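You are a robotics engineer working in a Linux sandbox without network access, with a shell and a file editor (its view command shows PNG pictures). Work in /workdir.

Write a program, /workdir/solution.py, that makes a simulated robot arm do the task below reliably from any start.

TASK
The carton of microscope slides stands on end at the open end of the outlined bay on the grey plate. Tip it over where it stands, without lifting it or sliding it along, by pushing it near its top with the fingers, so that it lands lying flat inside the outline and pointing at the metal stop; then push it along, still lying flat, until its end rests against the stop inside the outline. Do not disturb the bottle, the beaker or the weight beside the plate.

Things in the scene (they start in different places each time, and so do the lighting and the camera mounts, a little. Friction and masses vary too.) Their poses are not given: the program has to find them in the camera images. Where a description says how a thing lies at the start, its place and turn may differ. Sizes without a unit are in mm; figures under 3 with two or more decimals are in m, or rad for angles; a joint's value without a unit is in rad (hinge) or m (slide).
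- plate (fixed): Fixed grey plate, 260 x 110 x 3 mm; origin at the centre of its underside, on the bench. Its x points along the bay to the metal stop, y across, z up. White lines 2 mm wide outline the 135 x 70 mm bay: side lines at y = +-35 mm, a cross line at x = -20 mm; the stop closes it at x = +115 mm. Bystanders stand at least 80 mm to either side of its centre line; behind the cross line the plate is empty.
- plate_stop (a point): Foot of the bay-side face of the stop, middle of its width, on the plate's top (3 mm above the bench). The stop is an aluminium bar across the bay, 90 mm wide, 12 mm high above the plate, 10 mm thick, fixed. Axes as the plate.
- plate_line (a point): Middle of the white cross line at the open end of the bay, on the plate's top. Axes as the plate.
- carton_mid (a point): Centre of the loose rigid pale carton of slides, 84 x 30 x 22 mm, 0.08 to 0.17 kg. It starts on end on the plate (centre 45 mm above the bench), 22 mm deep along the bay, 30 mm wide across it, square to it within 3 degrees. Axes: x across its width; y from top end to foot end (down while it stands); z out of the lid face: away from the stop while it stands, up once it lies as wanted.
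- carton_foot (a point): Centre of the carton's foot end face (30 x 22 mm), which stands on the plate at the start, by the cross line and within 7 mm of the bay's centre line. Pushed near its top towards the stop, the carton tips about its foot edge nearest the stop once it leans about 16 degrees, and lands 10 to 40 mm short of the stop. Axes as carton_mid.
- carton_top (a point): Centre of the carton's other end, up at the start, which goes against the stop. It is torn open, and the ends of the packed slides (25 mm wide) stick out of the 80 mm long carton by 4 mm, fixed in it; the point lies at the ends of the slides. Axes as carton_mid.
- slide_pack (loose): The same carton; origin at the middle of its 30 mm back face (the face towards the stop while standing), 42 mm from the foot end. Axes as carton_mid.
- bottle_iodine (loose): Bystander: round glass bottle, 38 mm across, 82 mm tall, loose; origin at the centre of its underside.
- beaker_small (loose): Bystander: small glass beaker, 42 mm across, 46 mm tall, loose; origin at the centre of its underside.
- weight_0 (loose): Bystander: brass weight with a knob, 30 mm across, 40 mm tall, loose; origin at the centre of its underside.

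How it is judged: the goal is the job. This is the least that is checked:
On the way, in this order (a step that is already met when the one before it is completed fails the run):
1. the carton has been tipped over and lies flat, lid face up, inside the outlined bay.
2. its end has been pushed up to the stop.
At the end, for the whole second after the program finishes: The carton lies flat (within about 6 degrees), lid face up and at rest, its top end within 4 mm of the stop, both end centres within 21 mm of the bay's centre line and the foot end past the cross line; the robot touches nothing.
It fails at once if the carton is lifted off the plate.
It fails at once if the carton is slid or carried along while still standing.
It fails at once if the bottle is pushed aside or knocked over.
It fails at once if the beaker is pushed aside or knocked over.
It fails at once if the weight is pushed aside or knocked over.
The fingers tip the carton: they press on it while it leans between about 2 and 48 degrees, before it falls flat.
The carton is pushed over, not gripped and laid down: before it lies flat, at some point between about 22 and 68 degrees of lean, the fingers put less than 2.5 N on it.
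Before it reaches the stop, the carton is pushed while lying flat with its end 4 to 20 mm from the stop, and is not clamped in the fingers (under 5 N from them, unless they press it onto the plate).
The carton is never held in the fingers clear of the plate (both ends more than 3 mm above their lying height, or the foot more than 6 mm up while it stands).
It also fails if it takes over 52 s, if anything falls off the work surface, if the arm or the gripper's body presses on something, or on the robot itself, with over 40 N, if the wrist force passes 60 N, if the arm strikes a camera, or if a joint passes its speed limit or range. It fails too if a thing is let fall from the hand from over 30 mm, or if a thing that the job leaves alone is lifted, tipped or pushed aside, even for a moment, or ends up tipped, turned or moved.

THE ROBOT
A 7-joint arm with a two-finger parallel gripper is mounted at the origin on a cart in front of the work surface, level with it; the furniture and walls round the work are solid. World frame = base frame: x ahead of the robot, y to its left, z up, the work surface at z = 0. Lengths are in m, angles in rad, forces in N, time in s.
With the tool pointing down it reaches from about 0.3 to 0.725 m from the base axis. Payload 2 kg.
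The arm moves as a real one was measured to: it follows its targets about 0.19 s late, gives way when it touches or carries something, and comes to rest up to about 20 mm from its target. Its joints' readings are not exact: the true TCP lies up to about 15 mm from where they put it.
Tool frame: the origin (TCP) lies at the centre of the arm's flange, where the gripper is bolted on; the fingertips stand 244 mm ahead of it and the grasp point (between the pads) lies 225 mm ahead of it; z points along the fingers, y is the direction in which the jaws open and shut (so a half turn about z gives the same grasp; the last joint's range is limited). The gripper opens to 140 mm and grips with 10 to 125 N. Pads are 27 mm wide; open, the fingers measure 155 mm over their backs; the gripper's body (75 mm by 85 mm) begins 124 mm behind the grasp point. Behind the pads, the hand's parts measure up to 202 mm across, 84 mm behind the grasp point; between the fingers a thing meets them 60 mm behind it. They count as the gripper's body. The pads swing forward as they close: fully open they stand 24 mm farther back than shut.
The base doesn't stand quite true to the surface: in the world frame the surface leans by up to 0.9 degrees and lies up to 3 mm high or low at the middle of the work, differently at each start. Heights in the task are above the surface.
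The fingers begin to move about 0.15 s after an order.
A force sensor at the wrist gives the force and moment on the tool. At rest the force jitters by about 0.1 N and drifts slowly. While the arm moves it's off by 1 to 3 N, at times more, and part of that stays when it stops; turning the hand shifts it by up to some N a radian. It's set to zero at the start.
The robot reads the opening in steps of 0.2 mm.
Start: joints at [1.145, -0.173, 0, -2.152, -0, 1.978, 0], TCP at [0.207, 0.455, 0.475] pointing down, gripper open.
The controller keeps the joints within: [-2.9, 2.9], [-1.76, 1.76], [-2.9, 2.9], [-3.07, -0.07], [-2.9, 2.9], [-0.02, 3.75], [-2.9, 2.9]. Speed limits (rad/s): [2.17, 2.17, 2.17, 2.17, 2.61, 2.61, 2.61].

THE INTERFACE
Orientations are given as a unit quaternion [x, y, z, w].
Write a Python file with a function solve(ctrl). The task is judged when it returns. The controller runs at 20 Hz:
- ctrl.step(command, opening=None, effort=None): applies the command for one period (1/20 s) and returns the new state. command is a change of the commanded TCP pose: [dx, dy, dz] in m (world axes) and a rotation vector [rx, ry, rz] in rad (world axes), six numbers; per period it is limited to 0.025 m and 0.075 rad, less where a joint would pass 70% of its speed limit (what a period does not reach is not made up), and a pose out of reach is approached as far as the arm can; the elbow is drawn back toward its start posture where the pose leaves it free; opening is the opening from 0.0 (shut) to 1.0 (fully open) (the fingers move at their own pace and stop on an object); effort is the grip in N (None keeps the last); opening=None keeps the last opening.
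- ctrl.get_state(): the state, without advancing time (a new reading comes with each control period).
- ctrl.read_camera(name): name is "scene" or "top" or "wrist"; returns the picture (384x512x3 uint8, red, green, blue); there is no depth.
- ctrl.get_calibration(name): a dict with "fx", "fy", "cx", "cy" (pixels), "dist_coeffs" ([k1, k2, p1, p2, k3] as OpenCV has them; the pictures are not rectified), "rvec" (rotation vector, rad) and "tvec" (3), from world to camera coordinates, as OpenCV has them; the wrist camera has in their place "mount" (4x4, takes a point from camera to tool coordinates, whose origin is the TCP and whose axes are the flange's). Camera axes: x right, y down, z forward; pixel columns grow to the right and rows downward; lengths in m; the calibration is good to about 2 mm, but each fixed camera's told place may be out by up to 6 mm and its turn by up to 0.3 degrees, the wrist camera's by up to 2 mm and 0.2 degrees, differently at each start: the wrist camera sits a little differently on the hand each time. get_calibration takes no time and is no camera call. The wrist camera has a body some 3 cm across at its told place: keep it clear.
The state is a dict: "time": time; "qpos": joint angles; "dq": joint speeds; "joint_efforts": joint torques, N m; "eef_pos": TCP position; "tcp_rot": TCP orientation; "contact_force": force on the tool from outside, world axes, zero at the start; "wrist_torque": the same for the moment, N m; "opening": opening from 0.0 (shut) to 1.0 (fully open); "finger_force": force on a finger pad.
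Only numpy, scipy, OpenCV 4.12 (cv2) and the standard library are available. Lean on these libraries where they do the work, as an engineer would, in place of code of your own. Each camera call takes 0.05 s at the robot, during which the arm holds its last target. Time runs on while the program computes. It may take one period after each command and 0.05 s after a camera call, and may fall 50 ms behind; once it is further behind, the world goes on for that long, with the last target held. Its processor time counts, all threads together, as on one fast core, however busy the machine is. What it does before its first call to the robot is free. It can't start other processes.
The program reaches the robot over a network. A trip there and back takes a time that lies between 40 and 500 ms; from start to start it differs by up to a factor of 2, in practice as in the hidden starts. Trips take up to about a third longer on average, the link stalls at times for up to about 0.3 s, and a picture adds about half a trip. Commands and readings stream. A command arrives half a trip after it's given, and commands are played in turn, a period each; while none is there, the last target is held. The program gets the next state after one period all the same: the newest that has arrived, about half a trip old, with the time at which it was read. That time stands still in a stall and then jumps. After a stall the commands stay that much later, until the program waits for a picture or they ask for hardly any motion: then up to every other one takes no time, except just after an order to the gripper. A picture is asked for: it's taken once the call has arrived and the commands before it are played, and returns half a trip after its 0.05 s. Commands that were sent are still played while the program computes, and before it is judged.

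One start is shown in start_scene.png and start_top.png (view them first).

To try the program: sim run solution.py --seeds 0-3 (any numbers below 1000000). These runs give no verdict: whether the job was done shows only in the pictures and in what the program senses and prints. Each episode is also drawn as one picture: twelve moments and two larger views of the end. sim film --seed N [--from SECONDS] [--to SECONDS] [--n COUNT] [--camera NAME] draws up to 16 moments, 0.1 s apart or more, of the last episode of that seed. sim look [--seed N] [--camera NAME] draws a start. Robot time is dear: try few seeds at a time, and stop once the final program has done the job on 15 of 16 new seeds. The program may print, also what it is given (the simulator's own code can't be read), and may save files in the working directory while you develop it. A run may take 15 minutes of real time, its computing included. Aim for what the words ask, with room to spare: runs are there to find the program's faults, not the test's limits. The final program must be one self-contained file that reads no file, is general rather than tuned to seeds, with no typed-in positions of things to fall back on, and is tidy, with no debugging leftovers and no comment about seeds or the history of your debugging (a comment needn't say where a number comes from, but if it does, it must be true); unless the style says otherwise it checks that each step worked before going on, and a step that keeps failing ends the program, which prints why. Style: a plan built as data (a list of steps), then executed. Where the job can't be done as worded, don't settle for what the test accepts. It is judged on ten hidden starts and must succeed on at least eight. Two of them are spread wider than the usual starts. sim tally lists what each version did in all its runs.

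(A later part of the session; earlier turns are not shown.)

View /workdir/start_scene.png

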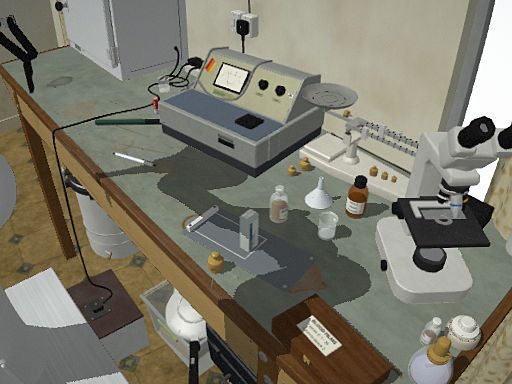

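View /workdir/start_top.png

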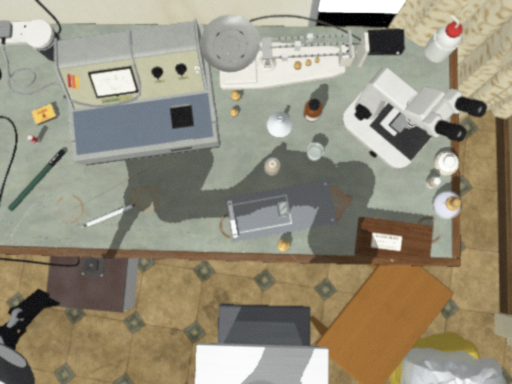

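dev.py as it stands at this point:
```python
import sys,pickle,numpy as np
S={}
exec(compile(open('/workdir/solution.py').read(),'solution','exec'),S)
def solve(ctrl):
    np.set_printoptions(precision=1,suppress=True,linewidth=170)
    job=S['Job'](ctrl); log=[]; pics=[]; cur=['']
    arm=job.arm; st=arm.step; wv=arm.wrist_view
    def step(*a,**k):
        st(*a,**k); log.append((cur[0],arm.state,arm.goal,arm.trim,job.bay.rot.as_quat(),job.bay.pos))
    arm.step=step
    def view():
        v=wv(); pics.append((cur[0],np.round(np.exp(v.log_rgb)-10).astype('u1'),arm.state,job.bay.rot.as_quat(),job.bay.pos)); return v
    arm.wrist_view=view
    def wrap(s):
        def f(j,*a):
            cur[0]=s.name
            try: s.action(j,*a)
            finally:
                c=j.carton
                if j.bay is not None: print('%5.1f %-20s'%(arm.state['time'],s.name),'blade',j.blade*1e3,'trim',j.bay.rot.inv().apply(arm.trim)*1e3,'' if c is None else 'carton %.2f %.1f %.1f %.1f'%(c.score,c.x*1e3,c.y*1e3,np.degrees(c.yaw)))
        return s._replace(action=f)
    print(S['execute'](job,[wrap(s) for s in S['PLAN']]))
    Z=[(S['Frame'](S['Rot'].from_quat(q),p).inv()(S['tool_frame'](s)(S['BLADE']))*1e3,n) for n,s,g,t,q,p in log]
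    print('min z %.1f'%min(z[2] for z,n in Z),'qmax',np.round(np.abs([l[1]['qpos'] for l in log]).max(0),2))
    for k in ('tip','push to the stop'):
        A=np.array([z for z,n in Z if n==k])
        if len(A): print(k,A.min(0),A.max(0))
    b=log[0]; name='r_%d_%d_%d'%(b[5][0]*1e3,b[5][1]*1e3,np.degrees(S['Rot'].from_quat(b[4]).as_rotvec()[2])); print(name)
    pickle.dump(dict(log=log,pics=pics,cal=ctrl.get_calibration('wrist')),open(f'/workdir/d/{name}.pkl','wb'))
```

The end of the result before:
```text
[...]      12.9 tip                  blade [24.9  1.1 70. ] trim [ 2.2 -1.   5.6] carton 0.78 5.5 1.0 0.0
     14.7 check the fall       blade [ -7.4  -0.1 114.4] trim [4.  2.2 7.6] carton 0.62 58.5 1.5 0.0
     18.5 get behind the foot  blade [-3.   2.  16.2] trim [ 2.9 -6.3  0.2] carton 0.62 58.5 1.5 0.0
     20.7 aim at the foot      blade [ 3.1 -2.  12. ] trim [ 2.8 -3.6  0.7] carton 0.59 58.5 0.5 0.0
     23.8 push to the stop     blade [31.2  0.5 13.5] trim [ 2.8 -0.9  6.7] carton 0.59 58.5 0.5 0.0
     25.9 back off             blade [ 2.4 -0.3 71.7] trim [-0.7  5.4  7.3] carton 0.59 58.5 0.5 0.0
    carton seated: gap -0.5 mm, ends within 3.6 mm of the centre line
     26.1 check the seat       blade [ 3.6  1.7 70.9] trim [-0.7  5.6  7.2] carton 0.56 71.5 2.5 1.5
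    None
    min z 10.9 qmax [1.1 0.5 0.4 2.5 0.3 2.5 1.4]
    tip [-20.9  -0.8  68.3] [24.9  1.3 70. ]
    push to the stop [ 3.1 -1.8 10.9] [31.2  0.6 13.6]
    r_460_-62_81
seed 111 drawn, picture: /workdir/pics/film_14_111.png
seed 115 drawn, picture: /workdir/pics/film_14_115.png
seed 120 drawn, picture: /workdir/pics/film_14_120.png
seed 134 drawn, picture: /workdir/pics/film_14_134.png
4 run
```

```bash
cd /workdir; sim film --seed 134 --from 10.9 --to 13.15 --n 16 --camera wrist; sim film --seed 134 --from 10.9 --to 13.15 --n 16 --camera scene; ls -t pics | head -3
```

```text
picture: /workdir/pics/part_0_134.png
picture: /workdir/pics/part_1_134.png
part_1_134.png
part_0_134.png
film_14_134.png
```

View /workdir/pics/part_0_134.png

```bash
cd /workdir; cat solution.py; awk 'length>100' solution.py
```

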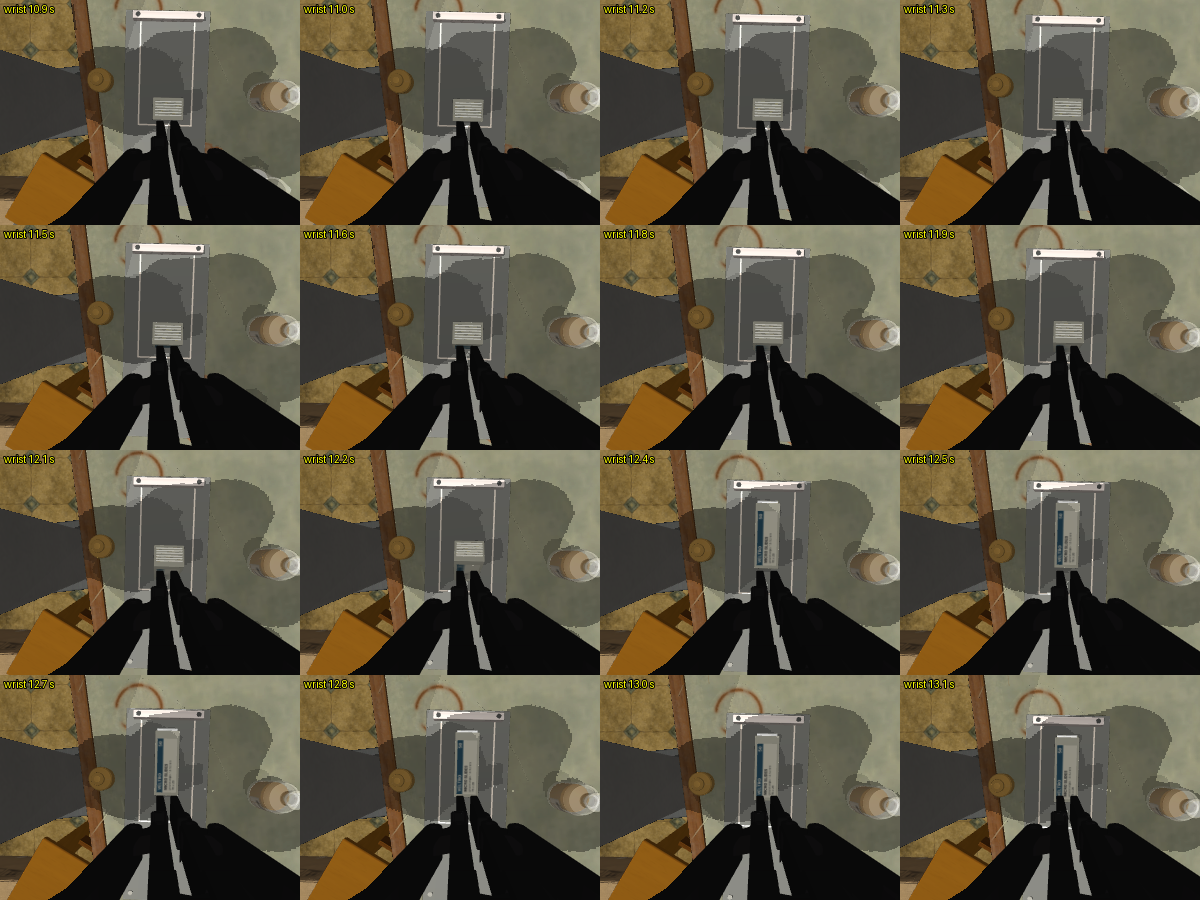

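```text
"""Tip the standing slide carton over into the bay, then push it up to the stop.

The nearly shut fingers serve as a blade, with the wrist camera looking at the ground ahead of it.
The top camera finds the plate roughly; every wrist picture then fixes the plate anew relative
to the hand, which takes out the arm's reading errors. Unless noted, positions are in the bay
frame: the plate's axes, with z = 0 on the plate's top. Lengths are in m.
"""
from collections import deque, namedtuple

import cv2
import numpy as np
from scipy.optimize import least_squares
from scipy.spatial.transform import Rotation as Rot

cv2.setNumThreads(1)

# Scene geometry
PLATE_HALF = (0.130, 0.055)
PLATE_TOP = 0.003
SIDE_LINE_Y, CROSS_LINE_X = 0.035, -0.020
STOP_X, STOP_HEIGHT, STOP_DEPTH, STOP_HALF_WIDTH = 0.115, 0.012, 0.010, 0.045
CARTON_LENGTH, CARTON_BODY, CARTON_WIDTH, CARTON_DEPTH = 0.084, 0.080, 0.030, 0.022
LID_BAND = ((-0.0364, 0.0289), (0.0050, 0.0118))    # blue band: x and y span from the lid's middle

# The hand: BLADE is the middle of the fingertips' leading edge, in the tool frame. The hand
# leans by 10 degrees, so that this edge alone touches the carton and the camera sees the stop.
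BLADE = np.array([-0.0135, 0.0, 0.244])
HAND_IN_BAY = Rot.from_euler("y", 170, degrees=True)
BLADE_OPENING = 0.05        # a slightly wider blade keeps the carton straight
LAST_JOINT_LIMIT = 2.8

# Motion
PERIOD = 0.05
TRIM_GAIN, TRIM_LIMIT = 1.6, 0.025
TRAVEL_SPEED, TURN_SPEED, FREE_SPEED = 0.20, 0.8, 0.07
TIP_SPEED, PUSH_SPEED, SEAT_SPEED = 0.020, 0.022, 0.008
SURVEY_POINT = (-0.045, 0.0, 0.190)
TIP_HEIGHT, PUSH_HEIGHT, CLEAR_HEIGHT = 0.070, 0.0135, 0.115
STAND_OFF = 0.022           # between blade and carton before a push
TIP_STROKE = 0.030          # the carton overbalances after about 21 mm

# Checks
BUMP_FORCE, SEAT_FORCE = 12.0, 3.5
AIM_TOLERANCE = 0.003
SEATED_GAP = 0.002
MIN_PLATE_SCORE, MIN_FACE_SCORE = 0.55, 0.33
MAX_TRIES, TIME_LIMIT = 3, 47.0


class StepFailed(Exception):
    """A step's check did not pass; `resume` may name the step from which to try again."""

    def __init__(self, reason, resume=None):
        super().__init__(reason)
        self.resume = resume


class Frame(namedtuple("Frame", "rot pos")):
    """A rigid transform; calling it maps points, and `*` chains transforms."""

    def __call__(self, points):
        return self.rot.apply(points) + self.pos

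    def __mul__(self, other):
        return Frame(self.rot * other.rot, self(other.pos))

    def inv(self):
        return Frame(self.rot.inv(), -self.rot.inv().apply(self.pos))


def yaw_rot(yaw):
    return Rot.from_euler("z", yaw)


def tool_frame(state):
    return Frame(Rot.from_quat(state["tcp_rot"]), np.array(state["eef_pos"], float))


# ---------------------------------------------------------------- vision

class View:
    """A picture with its camera model; `camera` takes world points to camera coordinates."""

    def __init__(self, rgb, calibration, camera):
        self.log_rgb = np.log(rgb.astype(np.float32) + 10)
        self.log_grey = self.log_rgb.mean(axis=2)
        c = calibration
        self.matrix = np.array([[c["fx"], 0, c["cx"]], [0, c["fy"], c["cy"]], [0, 0, 1]])
        self.distortion = np.asarray(c["dist_coeffs"], float)
        self.camera = camera

    def pixels(self, frame, points):
        """Where points given in `frame` fall in the picture."""
        local = (self.camera * frame)(points.reshape(-1, 3))
        uv, _ = cv2.projectPoints(local, np.zeros(3), np.zeros(3), self.matrix, self.distortion)
        return uv.reshape(points.shape[:-1] + (2,))

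    def sample(self, image, frame, points):
        """Values of `image` at a 2-D array of points given in `frame`."""
        uv = self.pixels(frame, points).astype(np.float32)
        return cv2.remap(image, uv, None, cv2.INTER_LINEAR, borderMode=cv2.BORDER_REPLICATE)

    def rectify(self, image, frame, xs, ys, z):
        """`image` laid on the plane at height z of `frame`; columns follow xs, rows ys."""
        x, y = np.meshgrid(xs, ys)
        return self.sample(image, frame, np.stack([x, y, np.full_like(x, z)], axis=-1))


def bell(distance, sigma):
    return np.exp(-0.5 * (distance / sigma) ** 2)


def turned_grid(half_x, half_y, cell, yaw):
    """Coordinates of a template's cells in the frame of a thing at its centre, turned by yaw."""
    nx, ny = round(half_x / cell), round(half_y / cell)
    u, v = np.meshgrid(np.arange(-nx, nx + 1) * cell, np.arange(-ny, ny + 1) * cell)
    return np.cos(yaw) * u + np.sin(yaw) * v, np.cos(yaw) * v - np.sin(yaw) * u


def correlate(image, template):
    return cv2.filter2D(image, -1, template.astype(np.float32), borderType=cv2.BORDER_CONSTANT)


def best_placement(score_map, xs, ys, yaws):
    """The (score, x, y, yaw) at which score_map(yaw) is highest."""
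    peaks = []
    for yaw in yaws:
        _, score, _, (col, row) = cv2.minMaxLoc(score_map(yaw))
        peaks.append((score, xs[col], ys[row], yaw))
    return max(peaks)


def match_segments(segments, xs, ys, half_size, yaws):
    """Place a figure of straight segments, each given as (evidence map, axis it lies across,
    offset on that axis, span on the other). The score is high only if every segment shows."""
    cell = xs[1] - xs[0]

    def score_map(yaw):
        grid = turned_grid(*half_size, cell, yaw)
        product = 1.0
        for evidence, axis, offset, (low, high) in segments:
            along = grid[1 - axis]
            stroke = bell(grid[axis] - offset, cell) * ((along > low) & (along < high))
            product = product * np.maximum(correlate(evidence, stroke / stroke.sum()), 0.03)
        return product ** (1 / len(segments))

    return best_placement(score_map, xs, ys, yaws)


def saturate(contrast, half_level):
    contrast = np.maximum(contrast, 0)
    return contrast / (contrast + half_level)


def search_plate(view):
    """Search the bench for the white outline and the plate's tint, which is bluer than the
    bench. Returns the match's score and the bay frame."""
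    cell = 0.0025
    xs, ys = np.arange(0.20, 0.85, cell), np.arange(-0.45, 0.45, cell)
    flat = view.rectify(view.log_rgb, Frame(Rot.identity(), np.zeros(3)), xs, ys, PLATE_TOP)
    thin = cv2.morphologyEx(flat.mean(axis=2), cv2.MORPH_TOPHAT, np.ones((5, 5), np.uint8))
    lines = np.tanh(thin / 0.12)
    tint = cv2.GaussianBlur(flat[..., 2] - flat[..., 1], (0, 0), 1)
    tint = np.clip((tint - np.median(tint)) / 0.12, 0, 1)

    def score_map(yaw):
        x, y = turned_grid(0.155, 0.155, cell, yaw)
        y = np.abs(y)
        outline = np.maximum.reduce([
            bell(y - SIDE_LINE_Y, 0.002) * ((x > CROSS_LINE_X) & (x < STOP_X)),
            bell(x - CROSS_LINE_X, 0.002) * (y < SIDE_LINE_Y),
            bell(x - STOP_X - STOP_DEPTH / 2, 0.004) * (y < STOP_HALF_WIDTH)])
        plate = (np.abs(x) < PLATE_HALF[0] - 0.002) & (y < PLATE_HALF[1] - 0.002)
        rim = (np.abs(x) < PLATE_HALF[0] + 0.010) & (y < PLATE_HALF[1] + 0.013) & ~plate
        bare = plate & ~((np.abs(x + 0.005) < 0.030) & (y < 0.025))
        pattern = (outline - outline[bare].mean()) * bare
        return (correlate(lines, pattern / (pattern * outline).sum())
                + 0.5 * correlate(tint, plate / plate.sum() - rim / rim.sum()))

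    score, x, y, yaw = best_placement(score_map, xs, ys, np.radians(np.arange(0, 360, 3)))
    return score, Frame(yaw_rot(yaw), np.array([x, y, PLATE_TOP]))


def search_bay(view, guess):
    """Search a wrist picture for the bay's outline within some centimetres of `guess`."""
    cell = 0.001
    middle, half = (STOP_X + CROSS_LINE_X) / 2, (STOP_X - CROSS_LINE_X) / 2
    xs, ys = middle + np.arange(-0.115, 0.115, cell), np.arange(-0.085, 0.085, cell)
    flat = view.rectify(view.log_grey, guess, xs, ys, 0.0)
    raised = view.rectify(view.log_grey, guess, xs, ys, STOP_HEIGHT)

    def widened(contrast):
        return cv2.dilate(saturate(contrast, 0.05), np.ones((3, 3), np.uint8))

    def line(axis):
        return widened(flat - np.maximum(np.roll(flat, 3, axis), np.roll(flat, -3, axis)))

    side_lines, stop_edge = line(0), widened(np.gradient(raised, axis=1))
    segments = [(side_lines, 1, -SIDE_LINE_Y, (-half, half)),
                (side_lines, 1, SIDE_LINE_Y, (-half, half)),
                (line(1), 0, -half, (-SIDE_LINE_Y, SIDE_LINE_Y)),
                (stop_edge, 0, half, (-STOP_HALF_WIDTH, STOP_HALF_WIDTH))]
    _, x, y, yaw = match_segments(segments, xs, ys, (half + 0.01, STOP_HALF_WIDTH + 0.01),
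                                  np.radians(np.arange(-7.5, 7.6, 1.5)))
    turn = yaw_rot(yaw)
    return guess * Frame(turn, np.array([x, y, 0.0]) - turn.apply([middle, 0, 0]))


def outline_samples():
    """Points on the white lines; for each, the direction across its line and the line's
    number (0 and 1 for the side lines, 2 for the cross line)."""
    along = np.arange(CROSS_LINE_X + 0.004, STOP_X - 0.008, 0.002)
    rows = [(x, side * SIDE_LINE_Y, 0, 0, 1, 0, number)
            for number, side in enumerate((-1, 1)) for x in along]
    rows += [(CROSS_LINE_X, y, 0, 1, 0, 0, 2) for y in np.arange(-0.032, 0.0321, 0.001)]
    rows = np.array(rows)
    return rows[:, :3], rows[:, 3:6], rows[:, 6].astype(int)


LINE_POINTS, LINE_NORMALS, LINE_NUMBERS = outline_samples()


def trace_lines(view, bay, reach):
    """Look across the outline, `reach` to either side, for the middle of a bright line.
    Returns the points found, and which of them are clear."""
    cell, wing = 0.0002, 11
    half = round(reach / cell) + wing
    offsets = np.arange(-half, half + 1) * cell
    profile = view.sample(view.log_grey, bay,
                          LINE_POINTS[:, None] + offsets[:, None] * LINE_NORMALS[:, None])
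    profile = cv2.GaussianBlur(np.exp(profile), (21, 1), 3.0)
    mid, before, after = profile[:, wing:-wing], profile[:, :-2 * wing], profile[:, 2 * wing:]
    response = (mid - np.maximum(before, after)) / (mid + 50)
    peak = response.argmax(axis=1)
    found = LINE_POINTS + offsets[wing + peak, None] * LINE_NORMALS
    uv = view.pixels(bay, found)
    inside = np.all((uv > 4) & (uv < np.array(view.log_grey.shape[::-1]) - 5), axis=1)
    clear = (response.max(axis=1) > 0.015) & (peak > 0) & (peak < response.shape[1] - 1)
    return found, clear & inside


def fit_bay(view, guess):
    """Refine the bay frame so that its white lines lie on those in a wrist picture."""
    eye = view.camera.inv().pos
    guess = Frame(yaw_rot(guess.rot.as_euler("ZYX")[0]), guess.pos)     # expected to be level
    spread = np.array([0.02, 0.02, 0.05, 0.02, 0.02, 0.01])             # of the guess: turn, shift
    change = np.zeros(6)

    def moved(change):
        return guess * Frame(Rot.from_rotvec(change[:3]), change[3:])

    def misses(change, seen, use):
        """Distance from each line to where the ray through its sighting meets the plate."""
        to_bay = moved(change).inv()
        origin = to_bay(eye)
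        rays = to_bay(seen[use]) - origin
        hits = origin - rays * (origin[2] / rays[:, 2:])
        return np.sum((hits - LINE_POINTS[use]) * LINE_NORMALS[use], axis=1)

    def residuals(change, seen, use, noise):
        """Cauchy loss on the sightings, squared loss on the departure from the guess."""
        scaled = misses(change, seen, use) / noise
        return np.r_[np.sign(scaled) * np.sqrt(np.log1p(scaled ** 2)), change / spread]

    for reach, noise in ((0.007, 0.0012), (0.003, 0.0006), (0.0015, 0.0004)):
        found, use = trace_lines(view, moved(change), reach)
        if use.sum() < 40:
            raise StepFailed("the bay's outline is not in the wrist picture")
        seen = moved(change)(found)
        change = least_squares(residuals, change, x_scale=spread, max_nfev=20,
                               args=(seen, use, noise)).x
    agreeing = LINE_NUMBERS[use][np.abs(misses(change, seen, use)) < 0.0006]
    counts = np.bincount(agreeing, minlength=3)
    if counts.min() < 15 or moved(change).rot.as_matrix()[2, 2] < np.cos(np.radians(5)):
        raise StepFailed(f"the bay's outline fits badly (points per line: {counts})")
    return moved(change)


Face = namedtuple("Face", "score x y yaw")


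def rectangle_edges(image, spans, half_level):
    """Segments for a rectangle with the given x and y spans that stands out in `image`.
    An edge that is darker inside, as a shadow can make it, counts by half."""
    segments = []
    for axis in (0, 1):
        slope = np.gradient(image, axis=1 - axis)
        for offset, inward in zip(spans[axis], (slope, -slope)):
            evidence = saturate(inward, half_level) + 0.5 * saturate(-inward, half_level)
            segments.append((evidence, axis, offset, spans[1 - axis]))
    return segments


def find_face(view, bay, length, height, x_range, max_yaw, band=None):
    """Find the carton's upper face: a pale level rectangle, `length` long, at `height`, with
    its middle in `x_range`, and with a blue `band` on it if one is given."""
    cell, half_width = 0.0005, CARTON_WIDTH / 2
    xs = np.arange(x_range[0] - length / 2, x_range[1] + length / 2, cell)
    ys = np.arange(-SIDE_LINE_Y, SIDE_LINE_Y, cell)
    flat = cv2.GaussianBlur(view.rectify(view.log_rgb, bay, xs, ys, height), (0, 0), 1.0)
    spans = ((-length / 2, length / 2), (-half_width, half_width))
    segments = rectangle_edges(flat.mean(axis=2), spans, 0.02)
    if band:
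        segments += rectangle_edges(flat[..., 2] - flat[..., 0], band, 0.04)
    yaws = np.radians(np.arange(-max_yaw, max_yaw + 0.1, 1.5))
    return Face(*match_segments(segments, xs, ys, (length / 2 + 0.005, half_width + 0.010), yaws))


def find_standing(view, bay):
    return find_face(view, bay, CARTON_DEPTH, CARTON_BODY, (-0.035, 0.025), 6)


def find_lying(view, bay):
    return find_face(view, bay, CARTON_BODY, CARTON_DEPTH, (0.015, 0.078), 12, LID_BAND)


# ---------------------------------------------------------------- arm

class Arm:
    """Moves the blade along straight lines, in the world frame as the arm reads it.

    The joints stick, so the blade strays from its command; an integral term, the trim, takes
    that out. Under way only the error across the line is used, which no delay affects.
    """

    def __init__(self, ctrl):
        self.ctrl = ctrl
        self.state = ctrl.get_state()
        self.command = tool_frame(self.state)
        self.goal = self.command(BLADE)
        self.trim = np.zeros(3)
        self.forces = deque([self.state["contact_force"]], maxlen=3)
        self.track = deque([self.goal], maxlen=5)

    @property
    def blade(self):
        return tool_frame(self.state)(BLADE)

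    @property
    def force(self):
        return np.mean(self.forces, axis=0)

    def is_still(self):
        return (len(self.track) == self.track.maxlen
                and np.linalg.norm(self.track[-1] - self.track[0]) < 0.0008)

    def step(self, goal, rot=None, error=0.0):
        """Command one period, with `error` fed to the trim."""
        rot = self.command.rot if rot is None else rot
        self.trim = np.clip(self.trim + TRIM_GAIN * PERIOD * error, -TRIM_LIMIT, TRIM_LIMIT)
        target = Frame(rot, goal + self.trim - rot.apply(BLADE))
        change = np.r_[target.pos - self.command.pos, (rot * self.command.rot.inv()).as_rotvec()]
        read_before = self.state["time"]
        self.state = self.ctrl.step(change, opening=BLADE_OPENING, effort=20.0)
        self.command, self.goal = target, goal
        if self.state["time"] > read_before:
            self.forces.append(self.state["contact_force"])
            self.track.append(self.blade)

    def error_across(self, start, direction):
        error = start - self.blade
        return error - direction * (error @ direction)

    def check_no_bump(self, free_force):
        excess = np.linalg.norm(self.force - free_force)
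        if excess > BUMP_FORCE:
            raise StepFailed(f"the hand met something with {excess:.0f} N")

    def turn_to(self, rot, goal):
        """The rotation vector to `rot`, the long way round if the last joint requires it."""
        turn = (rot * self.command.rot.inv()).as_rotvec()
        swing = np.arctan2(goal[1], goal[0]) - np.arctan2(self.goal[1], self.goal[0])
        angle = np.linalg.norm(turn)
        if angle > 1 and abs(self.state["qpos"][6] + swing - turn[2]) > LAST_JOINT_LIMIT:
            turn *= 1 - 2 * np.pi / angle
        return turn

    def move(self, goal, rot, speed, tolerance=None, guarded=True):
        """Move to `goal` and come to rest; with a tolerance, trim until within it."""
        start, start_rot, free_force = self.goal, self.command.rot, self.force
        turn = self.turn_to(rot, goal)
        distance = np.linalg.norm(goal - start)
        direction = (goal - start) / max(distance, 1e-9)
        count = int(max(distance / speed, np.linalg.norm(turn) / TURN_SPEED, 0.3) / PERIOD)
        for u in np.linspace(0, 1, count + 1)[1:]:
            share = u * u * (3 - 2 * u)
            error = self.error_across(start, direction) if speed <= FREE_SPEED else 0.0
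            self.step(start + share * (goal - start), Rot.from_rotvec(share * turn) * start_rot,
                      error)
            if guarded:
                self.check_no_bump(free_force)
        arrived = False
        for waited in range(int(2.5 / PERIOD)):
            error = goal - self.blade
            distance_left = np.linalg.norm(error)
            arrived |= waited >= 5 and self.is_still() and abs(error @ direction) < 0.02
            if arrived and (tolerance is None or distance_left < tolerance):
                break
            self.step(goal, error=error if arrived else 0.0)
            if guarded:
                self.check_no_bump(free_force)
        if np.linalg.norm(goal - self.blade) > 0.03:
            raise StepFailed("the arm did not reach its goal")

    def advance(self, direction, speed, is_done, limit):
        """Go on along `direction` until is_done(); False if `limit` is used up first."""
        start, free_force = self.goal, self.force
        for travelled in np.arange(speed * PERIOD, limit, speed * PERIOD):
            if is_done():
                return True
            self.step(start + travelled * direction, error=self.error_across(start, direction))
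            self.check_no_bump(free_force)
        return is_done()

    def wrist_view(self):
        """A wrist picture, taken once the arm is at rest."""
        for _ in range(MAX_TRIES):
            for _ in range(int(1.0 / PERIOD)):
                self.step(self.goal)
                if self.is_still():
                    break
            before = self.blade
            rgb = self.ctrl.read_camera("wrist")
            self.state = self.ctrl.get_state()
            if np.linalg.norm(self.blade - before) < 0.0015:
                break
        else:
            raise StepFailed("the arm does not come to rest for a picture")
        calibration = self.ctrl.get_calibration("wrist")
        mount = np.asarray(calibration["mount"])
        on_tool = Frame(Rot.from_matrix(mount[:3, :3]), mount[:3, 3])
        return View(rgb, calibration, (tool_frame(self.state) * on_tool).inv())


# ---------------------------------------------------------------- steps

class Job:
    """What is known of the scene, and the steps of the plan."""

    def __init__(self, ctrl):
        self.ctrl = ctrl
        self.arm = Arm(ctrl)
        self.bay = None         # bay frame, in the world as the arm reads it
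        self.carton = None      # the carton's upper face as last seen
        self.rear_x = None      # the face of the carton that is to be pushed
        self.tries = 0          # earlier failures of the current step

    @property
    def blade(self):
        return self.bay.inv()(self.arm.blade)

    @property
    def forward(self):
        return self.bay.rot.apply([1.0, 0.0, 0.0])

    def go(self, point, speed=FREE_SPEED, **options):
        self.arm.move(self.bay(np.array(point)), self.bay.rot * HAND_IN_BAY, speed, **options)

    def look(self):
        view = self.arm.wrist_view()
        self.bay = fit_bay(view, self.bay)
        return view

    def note_standing(self, view):
        face = find_standing(view, self.bay)
        if face.score < MIN_FACE_SCORE:
            raise StepFailed(f"no standing carton is seen (score {face.score:.2f})")
        self.carton, self.rear_x = face, face.x - CARTON_DEPTH / 2

    def note_lying(self, view):
        face = find_lying(view, self.bay)
        if face.score < MIN_FACE_SCORE:
            raise StepFailed(f"no carton is seen lying in the bay (score {face.score:.2f})")
        self.carton, self.rear_x = face, face.x - CARTON_BODY / 2

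    def find_plate(self):
        calibration = self.ctrl.get_calibration("top")
        camera = Frame(Rot.from_rotvec(np.ravel(calibration["rvec"])),
                       np.ravel(calibration["tvec"]))
        score, bay = search_plate(View(self.ctrl.read_camera("top"), calibration, camera))
        if score < MIN_PLATE_SCORE:
            raise StepFailed(f"the top camera does not show the plate (score {score:.2f})")
        self.bay = bay

    def survey(self):
        """Fix the bay and the standing carton from above; a retry looks from a bit aside."""
        self.go(np.add(SURVEY_POINT, np.multiply(self.tries, (0, 0.012, -0.015))),
                TRAVEL_SPEED, guarded=False)
        if abs(self.arm.state["opening"] - BLADE_OPENING) > 0.03:
            raise StepFailed("the fingers did not close")
        view = self.arm.wrist_view()
        self.bay = fit_bay(view, search_bay(view, self.bay))
        self.note_standing(view)

    def get_behind(self, height, pass_height):
        """Come down behind the carton, where the plate is empty."""
        x, y = self.rear_x - STAND_OFF, self.carton.y
        self.go((x, y, pass_height))
        self.go((x, y, height), tolerance=AIM_TOLERANCE)

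    def aim(self, height, note_carton):
        """Look again from close by, and line the blade up with the carton's middle."""
        expected = self.carton
        note_carton(self, self.look())
        if np.hypot(self.carton.x - expected.x, self.carton.y - expected.y) > 0.005:
            raise StepFailed("the carton is not where it was last seen")
        self.go((self.rear_x - 0.7 * STAND_OFF, self.carton.y, height), tolerance=AIM_TOLERANCE)
        miss = np.linalg.norm(self.blade[1:] - (self.carton.y, height))
        if miss > 1.5 * AIM_TOLERANCE:
            raise StepFailed(f"the blade is {miss * 1000:.0f} mm off its line")

    def push_to(self, x, speed):
        if not self.arm.advance(self.forward, speed, lambda: self.blade[0] >= x,
                                x - self.blade[0] + 0.03):
            raise StepFailed("the blade did not get to the end of its stroke")

    def tip(self):
        self.push_to(self.rear_x + TIP_STROKE, TIP_SPEED)

    def check_fallen(self):
        self.go((self.rear_x - 0.010, self.carton.y, CLEAR_HEIGHT + 0.02 * self.tries))
        view = self.look()
        try:
            self.note_lying(view)
        except StepFailed:
            if find_standing(view, self.bay).score >= MIN_FACE_SCORE:
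                raise StepFailed("the carton is still standing", resume="survey") from None
            raise

    def push_to_stop(self):
        """Push briskly most of the way, then creep on until the stop is felt."""
        seat_x = STOP_X - CARTON_LENGTH
        self.push_to(seat_x - 0.014, PUSH_SPEED)
        sliding = deque([self.arm.force @ self.forward], maxlen=10)

        def is_seated():
            force, x = self.arm.force @ self.forward, self.blade[0]
            if x < seat_x - 0.004:
                sliding.append(force)
                return False
            return np.median(sliding) - force > SEAT_FORCE or x > seat_x + 0.006

        if not self.arm.advance(self.forward, SEAT_SPEED, is_seated, 0.035):
            raise StepFailed("the stop was not felt")

    def back_off(self):
        """Let go of the carton backwards before rising, so as not to drag its foot up."""
        x, y, z = self.blade
        self.go((x - STAND_OFF, y, z + 0.006), guarded=False)
        self.go((x - STAND_OFF - 0.010, y, max(z, 0.6 * CLEAR_HEIGHT)), guarded=False)

    def check_seated(self):
        self.note_lying(self.look())
        gap = STOP_X - self.rear_x - CARTON_LENGTH
        if gap > SEATED_GAP:
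            raise StepFailed(f"the carton is {gap * 1000:.1f} mm short of the stop",
                             resume="get behind the foot")
        aside = abs(self.carton.y) + abs(np.sin(self.carton.yaw)) * CARTON_LENGTH / 2
        if aside > SIDE_LINE_Y - CARTON_WIDTH / 2:
            raise StepFailed(f"an end of the carton is {aside * 1000:.0f} mm off the middle")
        print(f"carton seated: gap {gap * 1000:.1f} mm, ends within {aside * 1000:.1f} mm "
              "of the centre line")


# ---------------------------------------------------------------- plan

# `retry` names the step from which to go on after a failure; by default the step itself.
Step = namedtuple("Step", "name action arguments retry", defaults=((), None))

PLAN = [
    Step("find the plate", Job.find_plate),
    Step("survey", Job.survey),
    Step("get behind the top", Job.get_behind, (TIP_HEIGHT, CLEAR_HEIGHT), retry="survey"),
    Step("aim at the top", Job.aim, (TIP_HEIGHT, Job.note_standing), retry="survey"),
    Step("tip", Job.tip, retry="check the fall"),
    Step("check the fall", Job.check_fallen),
    Step("get behind the foot", Job.get_behind, (PUSH_HEIGHT, 0.045), retry="check the fall"),
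    Step("aim at the foot", Job.aim, (PUSH_HEIGHT, Job.note_lying), retry="check the fall"),
    Step("push to the stop", Job.push_to_stop, retry="back off"),
    Step("back off", Job.back_off),
    Step("check the seat", Job.check_seated),
]


def execute(job, plan):
    """Run the plan's steps in turn. Returns None, or the reason for giving up."""
    names = [step.name for step in plan]
    failures = dict.fromkeys(names, 0)
    index = 0
    while index < len(plan):
        step = plan[index]
        if job.arm.state["time"] > TIME_LIMIT:
            return f"out of time before '{step.name}'"
        job.tries = failures[step.name]
        try:
            step.action(job, *step.arguments)
            index += 1
        except StepFailed as failure:
            print(f"'{step.name}' failed: {failure}")
            failures[step.name] += 1
            if failures[step.name] >= MAX_TRIES:
                return f"'{step.name}' failed {MAX_TRIES} times, last because {failure}"
            index = names.index(failure.resume or step.retry or step.name)
    return None


def solve(ctrl):
    reason = execute(Job(ctrl), PLAN)
    print(f"gave up: {reason}" if reason else "done")
```

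```bash
cd /workdir; python3 - <<'E'
s=open('solution.py').read()
def rep(a,b):
    global s
    assert s.count(a)==1,a
    s=s.replace(a,b)
rep('''        self.go((x - STAND_OFF - 0.010, y, max(z, 0.6 * CLEAR_HEIGHT)), guarded=False)
''','')
rep('''    def check_seated(self):
''','''    def check_seated(self):
        self.go(np.add(FINAL_POINT, np.multiply(self.tries, (-0.008, 0, 0.020))))
''')
rep("SURVEY_POINT = (-0.045, 0.0, 0.190)\n","SURVEY_POINT, FINAL_POINT = (-0.045, 0.0, 0.190), (-0.015, 0.0, 0.075)\n")
rep("if counts.min() < 15 or moved(change).rot.as_matrix()[2, 2] < np.cos(np.radians(5)):","if np.any(counts < (15, 15, 10)) or np.linalg.norm(change[:2]) > np.radians(5):")
rep('''            error = goal - self.blade
            distance_left = np.linalg.norm(error)
            arrived |= waited >= 5 and self.is_still() and abs(error @ direction) < 0.02
            if arrived and (tolerance is None or distance_left < tolerance):''','''            error = goal - self.blade
            arrived |= waited >= 5 and self.is_still() and abs(error @ direction) < 0.02
            if arrived and (tolerance is None or np.linalg.norm(error) < tolerance):''')
rep("Under way only the error across the line is used, which no delay affects.","Under way it takes only the error across the line, as the arm lags along it.")
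open('solution.py','w').write(s)
d=open('dev.py').read()
hook="    print(S['execute']"
open('devA.py','w').write(d.replace(hook,"""    S['PLAN'][4]=S['PLAN'][4]._replace(action=lambda j,n=[]:(n.append(1),j.push_to(j.rear_x-0.008,.02) if len(n)==1 else j.tip()))
"""+hook))
open('devB.py','w').write(d.replace(hook,"""    S['PLAN'][8]=S['PLAN'][8]._replace(action=lambda j,n=[]:(n.append(1),j.push_to(0.018,.02) if len(n)==1 else j.push_to_stop()))
"""+hook))
E
sim run devA.py --seeds 122; sim run devB.py --seeds 104
```

```text
seed 122: ran (37.76 s, 3.31 s of it while the program computed)
  peaks (forces smoothed over 0.04 s; joint_speed as a share of its limit): {'wrist_N': 4.31, 'joint_speed': 0.26}
  printed:
      0.0 find the plate       blade [440.4 128.8 226.3] trim [0. 0. 0.] 
      5.1 survey               blade [-35.1  19.3 182.5] trim [0. 0. 0.] carton 0.65 -5.5 4.5 1.5
      7.9 get behind the top   blade [-38.2   4.5  68.1] trim [ 2.3 -4.9  0.7] carton 0.65 -5.5 4.5 1.5
      9.9 aim at the top       blade [-32.5   2.2  68.1] trim [ 1.8 -1.1  4.4] carton 0.75 -6.0 4.5 1.5
     10.6 tip                  blade [-23.9   4.   69.8] trim [1.8 1.1 6. ] carton 0.75 -6.0 4.5 1.5
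     12.0 check the fall       blade [-23.3   2.5 114.3] trim [3.6 2.3 6.3] carton 0.75 -6.0 4.5 1.5
    'check the fall' failed: the carton is still standing
     13.7 survey               blade [-37.4  -3.7 194.9] trim [3.6 2.3 6.3] carton 0.68 -6.0 4.5 1.5
     17.6 get behind the top   blade [-39.3   4.4  72.4] trim [ 0.4 -3.8 -0.2] carton 0.68 -6.0 4.5 1.5
     19.0 aim at the top       blade [-33.9   4.   68.8] trim [ 0.3 -3.7 -0.5] carton 0.75 -6.0 4.5 1.5
     21.9 tip                  blade [13.2  4.7 70. ] trim [ 0.3 -1.5  5.8] carton 0.75 -6.0 4.5 1.5
     23.9 check the fall       blade [-20.3   1.5 134.7] trim [3.3 3.  8.2] carton 0.66 45.0 5.5 1.5
     27.9 get behind the foot  blade [-17.2   5.8  16.1] trim [ 3.1 -6.2  0.2] carton 0.66 45.0 5.5 1.5
     29.6 aim at the foot      blade [-11.2   2.8  12.6] trim [ 3.1 -6.2 -0.1] carton 0.74 45.0 5.0 1.5
     33.5 push to the stop     blade [32.7  4.6 13.8] trim [ 3.1 -1.   6.2] carton 0.74 45.0 5.0 1.5
     34.5 back off             blade [12.4  3.5 18.3] trim [ 3.3 -0.8  7.5] carton 0.74 45.0 5.0 1.5
    carton seated: gap -0.5 mm, ends within 7.6 mm of the centre line
     36.0 check the seat       blade [-10.   -2.6  74.1] trim [1.2 2.6 6.8] carton 0.61 71.5 6.5 1.5
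    None
    min z 8.9 qmax [1.1 0.3 0.4 2.3 0.2 2.4 1.1]
    tip [-33.9   2.1  66. ] [13.2  4.8 70.9]
    push to the stop [-11.3   2.8   8.9] [32.7  5.3 13.8]
    r_497_92_114
seed 122 drawn, picture: /workdir/pics/film_15_122.png
1 run
seed 104: ran (37.56 s, 3.23 s of it while the program computed)
  peaks (forces smoothed over 0.04 s; joint_speed as a share of its limit): {'wrist_N': 4.64, 'joint_speed': 0.26}
  printed:
      0.0 find the plate       blade [182.3 473.7 226.3] trim [0. 0. 0.] 
      5.8 survey               blade [-48.8  25.5 178.8] trim [0. 0. 0.] carton 0.61 -5.0 4.0 0.0
      8.6 get behind the top   blade [-37.    2.5  68.6] trim [ 5.8 -5.1  1.9] carton 0.61 -5.0 4.0 0.0
      9.7 aim at the top       blade [-30.3   5.   69.2] trim [ 5.6 -4.4  2.5] carton 0.56 -5.0 4.0 0.0
     12.5 tip                  blade [14.5  3.1 70. ] trim [ 5.6 -8.1  1.8] carton 0.56 -5.0 4.0 0.0
     14.4 check the fall       blade [-12.4  -1.6 111.3] trim [ 6.2 -1.2  2.4] carton 0.56 46.5 3.5 0.0
     18.1 get behind the foot  blade [-17.1   5.7  12.2] trim [ 7.1 -6.7  2.6] carton 0.56 46.5 3.5 0.0
     20.0 aim at the foot      blade [-9.1  4.2 15.1] trim [ 7.1 -6.9  2.3] carton 0.62 46.5 3.5 0.0
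     21.9 push to the stop     blade [18.3  3.  13.5] trim [ 7.1 -7.   0.6] carton 0.62 46.5 3.5 0.0
     23.0 back off             blade [ 5.9 -6.6 13.2] trim [ 7.2 -6.9  1.4] carton 0.62 46.5 3.5 0.0
     24.8 check the seat       blade [-10.7   2.2  68.4] trim [-3.3  4.8 -0.1] carton 0.62 65.0 4.5 1.5
    'check the seat' failed: the carton is 6.0 mm short of the stop
     28.2 get behind the foot  blade [ 0.4  5.5 14.1] trim [ 8.9 -5.5  1.9] carton 0.62 65.0 4.5 1.5
     30.0 aim at the foot      blade [ 9.6  3.7 13.6] trim [ 8.8 -5.3  1.7] carton 0.70 65.0 4.5 1.5
     32.7 push to the stop     blade [32.7  4.3 13.5] trim [ 8.8 -3.7  1.2] carton 0.70 65.0 4.5 1.5
     33.6 back off             blade [23.  -3.  13.3] trim [ 9.  -3.6  2.2] carton 0.70 65.0 4.5 1.5
    carton seated: gap -0.5 mm, ends within 5.1 mm of the centre line
     35.8 check the seat       blade [-16.9   4.8  86.8] trim [-2.9  7.9 -2.5] carton 0.51 71.5 4.0 1.5
    None
    min z 9.1 qmax [1.1 0.3 0.2 2.4 0.2 2.6 1.9]
    tip [-30.7   3.1  69.2] [14.5  7.5 71.7]
    push to the stop [-9.1  2.5 13.4] [32.7  4.7 15.1]
    r_540_65_63
seed 104 drawn, picture: /workdir/pics/film_16_104.png
1 run
```

```bash
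cd /workdir; sim run solution.py --seeds 2000-2007
```

```text
seed 2000: ran (27.65 s, 2.49 s of it while the program computed)
  peaks (forces smoothed over 0.04 s; joint_speed as a share of its limit): {'wrist_N': 5.47, 'joint_speed': 0.22}
  printed:
    carton seated: gap -0.5 mm, ends within 2.1 mm of the centre line
    done
seed 2001: ran (29.32 s, 2.69 s of it while the program computed)
  peaks (forces smoothed over 0.04 s; joint_speed as a share of its limit): {'wrist_N': 5.34, 'joint_speed': 0.25}
  printed:
    carton seated: gap -0.0 mm, ends within 3.1 mm of the centre line
    done
seed 2002: ran (31.76 s, 2.58 s of it while the program computed)
  peaks (forces smoothed over 0.04 s; joint_speed as a share of its limit): {'wrist_N': 5.6, 'joint_speed': 0.28}
  printed:
    carton seated: gap -0.0 mm, ends within 4.1 mm of the centre line
    done
seed 2003: ran (27.93 s, 2.75 s of it while the program computed)
  peaks (forces smoothed over 0.04 s; joint_speed as a share of its limit): {'wrist_N': 4.85, 'joint_speed': 0.22}
  printed:
    carton seated: gap -0.5 mm, ends within 6.6 mm of the centre line
    done
seed 2004: ran (28.33 s, 2.41 s of it while the program computed)
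  peaks (forces smoothed over 0.04 s; joint_speed as a share of its limit): {'wrist_N': 4.45, 'joint_speed': 0.23}
  printed:
    carton seated: gap -0.5 mm, ends within 5.1 mm of the centre line
    done
seed 2005: ran (27.79 s, 2.48 s of it while the program computed)
  peaks (forces smoothed over 0.04 s; joint_speed as a share of its limit): {'wrist_N': 6.1, 'joint_speed': 0.27}
  printed:
    carton seated: gap -0.0 mm, ends within 7.6 mm of the centre line
    done
seed 2006: ran (29.08 s, 2.52 s of it while the program computed)
  peaks (forces smoothed over 0.04 s; joint_speed as a share of its limit): {'wrist_N': 4.94, 'joint_speed': 0.23}
  printed:
    carton seated: gap -0.5 mm, ends within 6.1 mm of the centre line
    done
seed 2007: ran (27.97 s, 2.68 s of it while the program computed)
  peaks (forces smoothed over 0.04 s; joint_speed as a share of its limit): {'wrist_N': 5.03, 'joint_speed': 0.24}
  printed:
    carton seated: gap -0.0 mm, ends within 4.1 mm of the centre line
    done
seed 2000 drawn, picture: /workdir/pics/film_24_2000.png
seed 2001 drawn, picture: /workdir/pics/film_24_2001.png
seed 2002 drawn, picture: /workdir/pics/film_24_2002.png
seed 2003 drawn, picture: /workdir/pics/film_24_2003.png
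seed 2004 drawn, picture: /workdir/pics/film_24_2004.png
seed 2005 drawn, picture: /workdir/pics/film_24_2005.png
seed 2006 drawn, picture: /workdir/pics/film_24_2006.png
seed 2007 drawn, picture: /workdir/pics/film_24_2007.png
8 run
```

```bash
cd /workdir; sim run solution.py --seeds 2008-2015 | grep -v drawn; python3 -c "
import cv2,glob,numpy as np
F=[glob.glob(f'pics/film_*_{s}.png')[0] for s in range(2000,2016)]
I=[cv2.imread(f) for f in F]
W=[cv2.resize(i[675:,:600],(400,300),interpolation=cv2.INTER_AREA) for i in I]
cv2.imwrite('m1.png',np.vstack([np.hstack(W[k:k+4]) for k in range(0,16,4)]))
T=[np.hstack([cv2.resize(c[70:190,90:240],None,fx=1.4,fy=1.4) for c in (i[:225,:300],i[450:675,900:])]) for i in I]
cv2.imwrite('m2.png',np.vstack([np.hstack(T[k:k+4]) for k in range(0,16,4)]))
"; sim tally
```

View /workdir/m1.png

View /workdir/m2.png

```text
seed 2008: ran (32.43 s, 2.58 s of it while the program computed)
  peaks (forces smoothed over 0.04 s; joint_speed as a share of its limit): {'wrist_N': 6.22, 'joint_speed': 0.27}
  printed:
    carton seated: gap -0.5 mm, ends within 5.1 mm of the centre line
    done
seed 2009: ran (29.02 s, 2.55 s of it while the program computed)
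  peaks (forces smoothed over 0.04 s; joint_speed as a share of its limit): {'wrist_N': 5.21, 'joint_speed': 0.23}
  printed:
    carton seated: gap -0.5 mm, ends within 4.1 mm of the centre line
    done
seed 2010: ran (27.42 s, 2.42 s of it while the program computed)
  peaks (forces smoothed over 0.04 s; joint_speed as a share of its limit): {'wrist_N': 5.83, 'joint_speed': 0.25}
  printed:
    carton seated: gap -0.0 mm, ends within 2.6 mm of the centre line
    done
seed 2011: ran (31.19 s, 2.63 s of it while the program computed)
  peaks (forces smoothed over 0.04 s; joint_speed as a share of its limit): {'wrist_N': 5.25, 'joint_speed': 0.23}
  printed:
    carton seated: gap -0.0 mm, ends within 2.7 mm of the centre line
    done
seed 2012: ran (26.17 s, 2.54 s of it while the program computed)
  peaks (forces smoothed over 0.04 s; joint_speed as a share of its limit): {'wrist_N': 5.04, 'joint_speed': 0.23}
  printed:
    carton seated: gap -0.5 mm, ends within 4.1 mm of the centre line
    done
seed 2013: ran (27.19 s, 2.43 s of it while the program computed)
  peaks (forces smoothed over 0.04 s; joint_speed as a share of its limit): {'wrist_N': 5.48, 'joint_speed': 0.24}
  printed:
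    carton seated: gap -0.0 mm, ends within 5.6 mm of the centre line
    done
seed 2014: ran (27.66 s, 2.41 s of it while the program computed)
  peaks (forces smoothed over 0.04 s; joint_speed as a share of its limit): {'wrist_N': 4.63, 'joint_speed': 0.25}
  printed:
    carton seated: gap -0.0 mm, ends within 3.1 mm of the centre line
    done
seed 2015: ran (29.08 s, 2.54 s of it while the program computed)
  peaks (forces smoothed over 0.04 s; joint_speed as a share of its limit): {'wrist_N': 4.76, 'joint_speed': 0.23}
  printed:
    carton seated: gap -1.0 mm, ends within 3.1 mm of the centre line
    done
8 run
version 1, probe.py: 1 runs, on seeds 0; peak wrist force 0 N, highest fall 0 mm, largest shift of a thing to be left alone 0 mm
version 2, probe2.py: 3 runs, on seeds 106,110,113; peak wrist force 1 N, highest fall 0 mm, largest shift of a thing to be left alone 0 mm
version 3, dev.py: 1 runs, on seeds 113; peak wrist force 6 N, highest fall 16 mm, largest shift of a thing to be left alone 0 mm
version 4, dev.py: 9 runs, on seeds 106,111,115,120,123,126,134; peak wrist force 5 N, highest fall 16 mm, largest shift of a thing to be left alone 0 mm
version 5, devA.py: 1 runs, on seeds 122; peak wrist force 4 N, highest fall 10 mm, largest shift of a thing to be left alone 0 mm
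version 6, devB.py: 1 runs, on seeds 104; peak wrist force 5 N, highest fall 14 mm, largest shift of a thing to be left alone 0 mm
version 7, solution.py as it stands: 16 runs, on seeds 2000-2015; peak wrist force 6 N, highest fall 16 mm, largest shift of a thing to be left alone 0 mm
```

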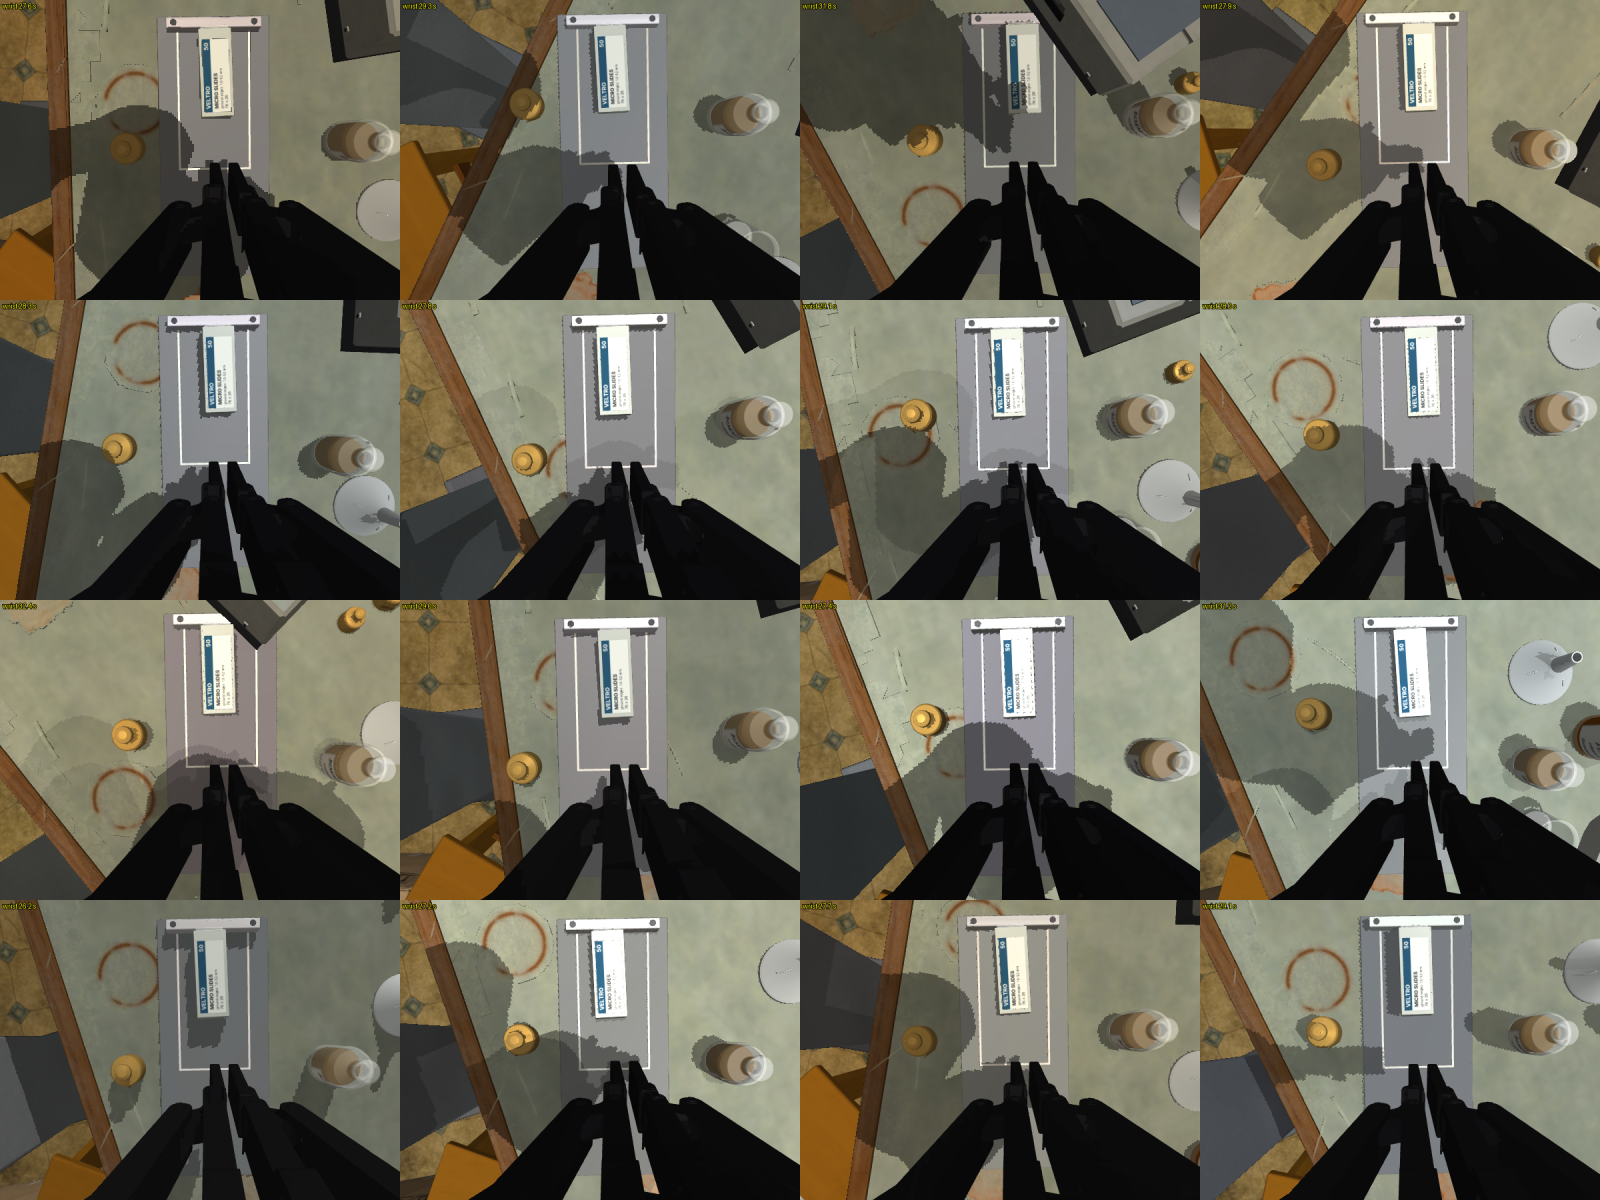

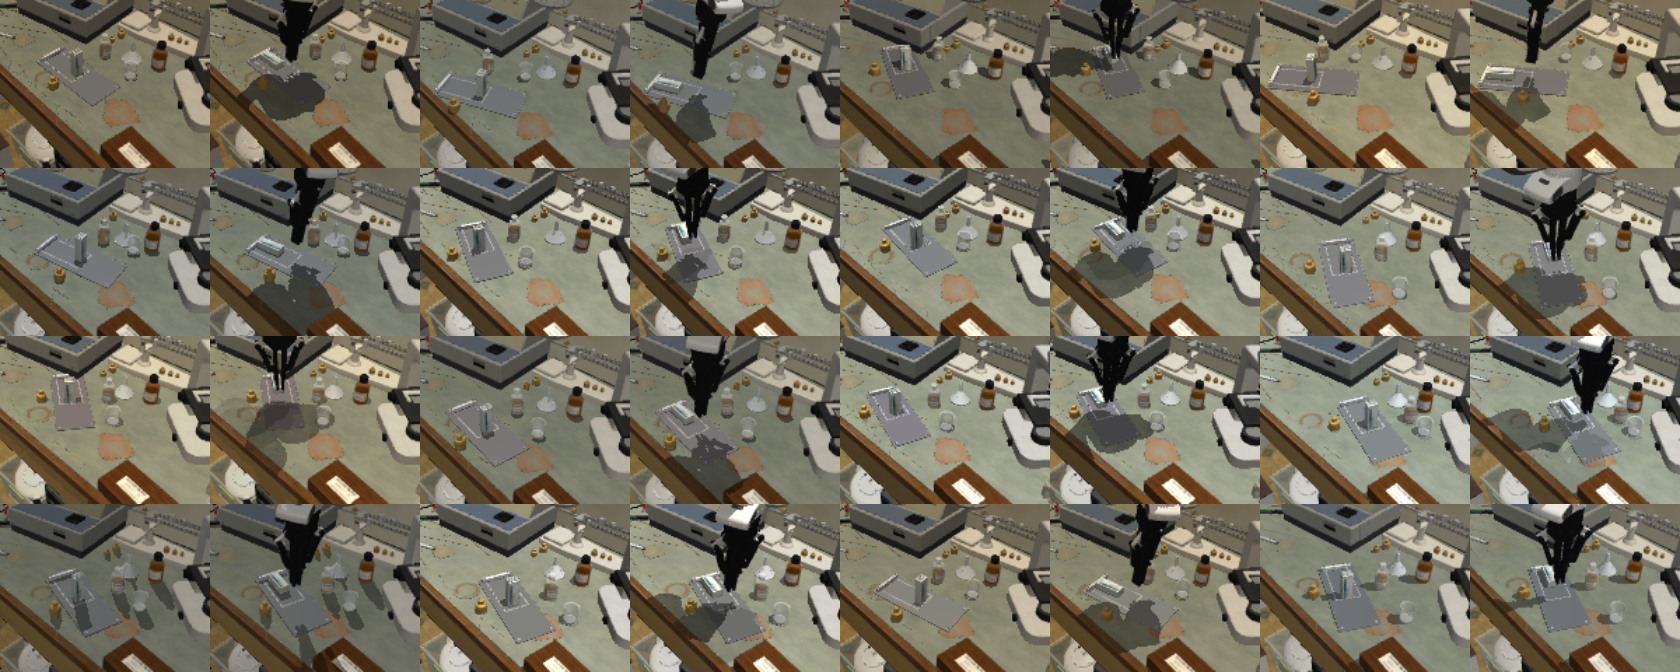

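```bash
cd /workdir; rm -rf d __pycache__ m1.png m2.png an.py band.py coarse.py dev.py devA.py devB.py off.py probe.py probe2.py replay.py show.py tr.py; ls; sim tally | tail -1
```

```text
pics
solution.py
start_scene.png
start_top.png
version 7, solution.py as it stands: 16 runs, on seeds 2000-2015; peak wrist force 6 N, highest fall 16 mm, largest shift of a thing to be left alone 0 mm
```

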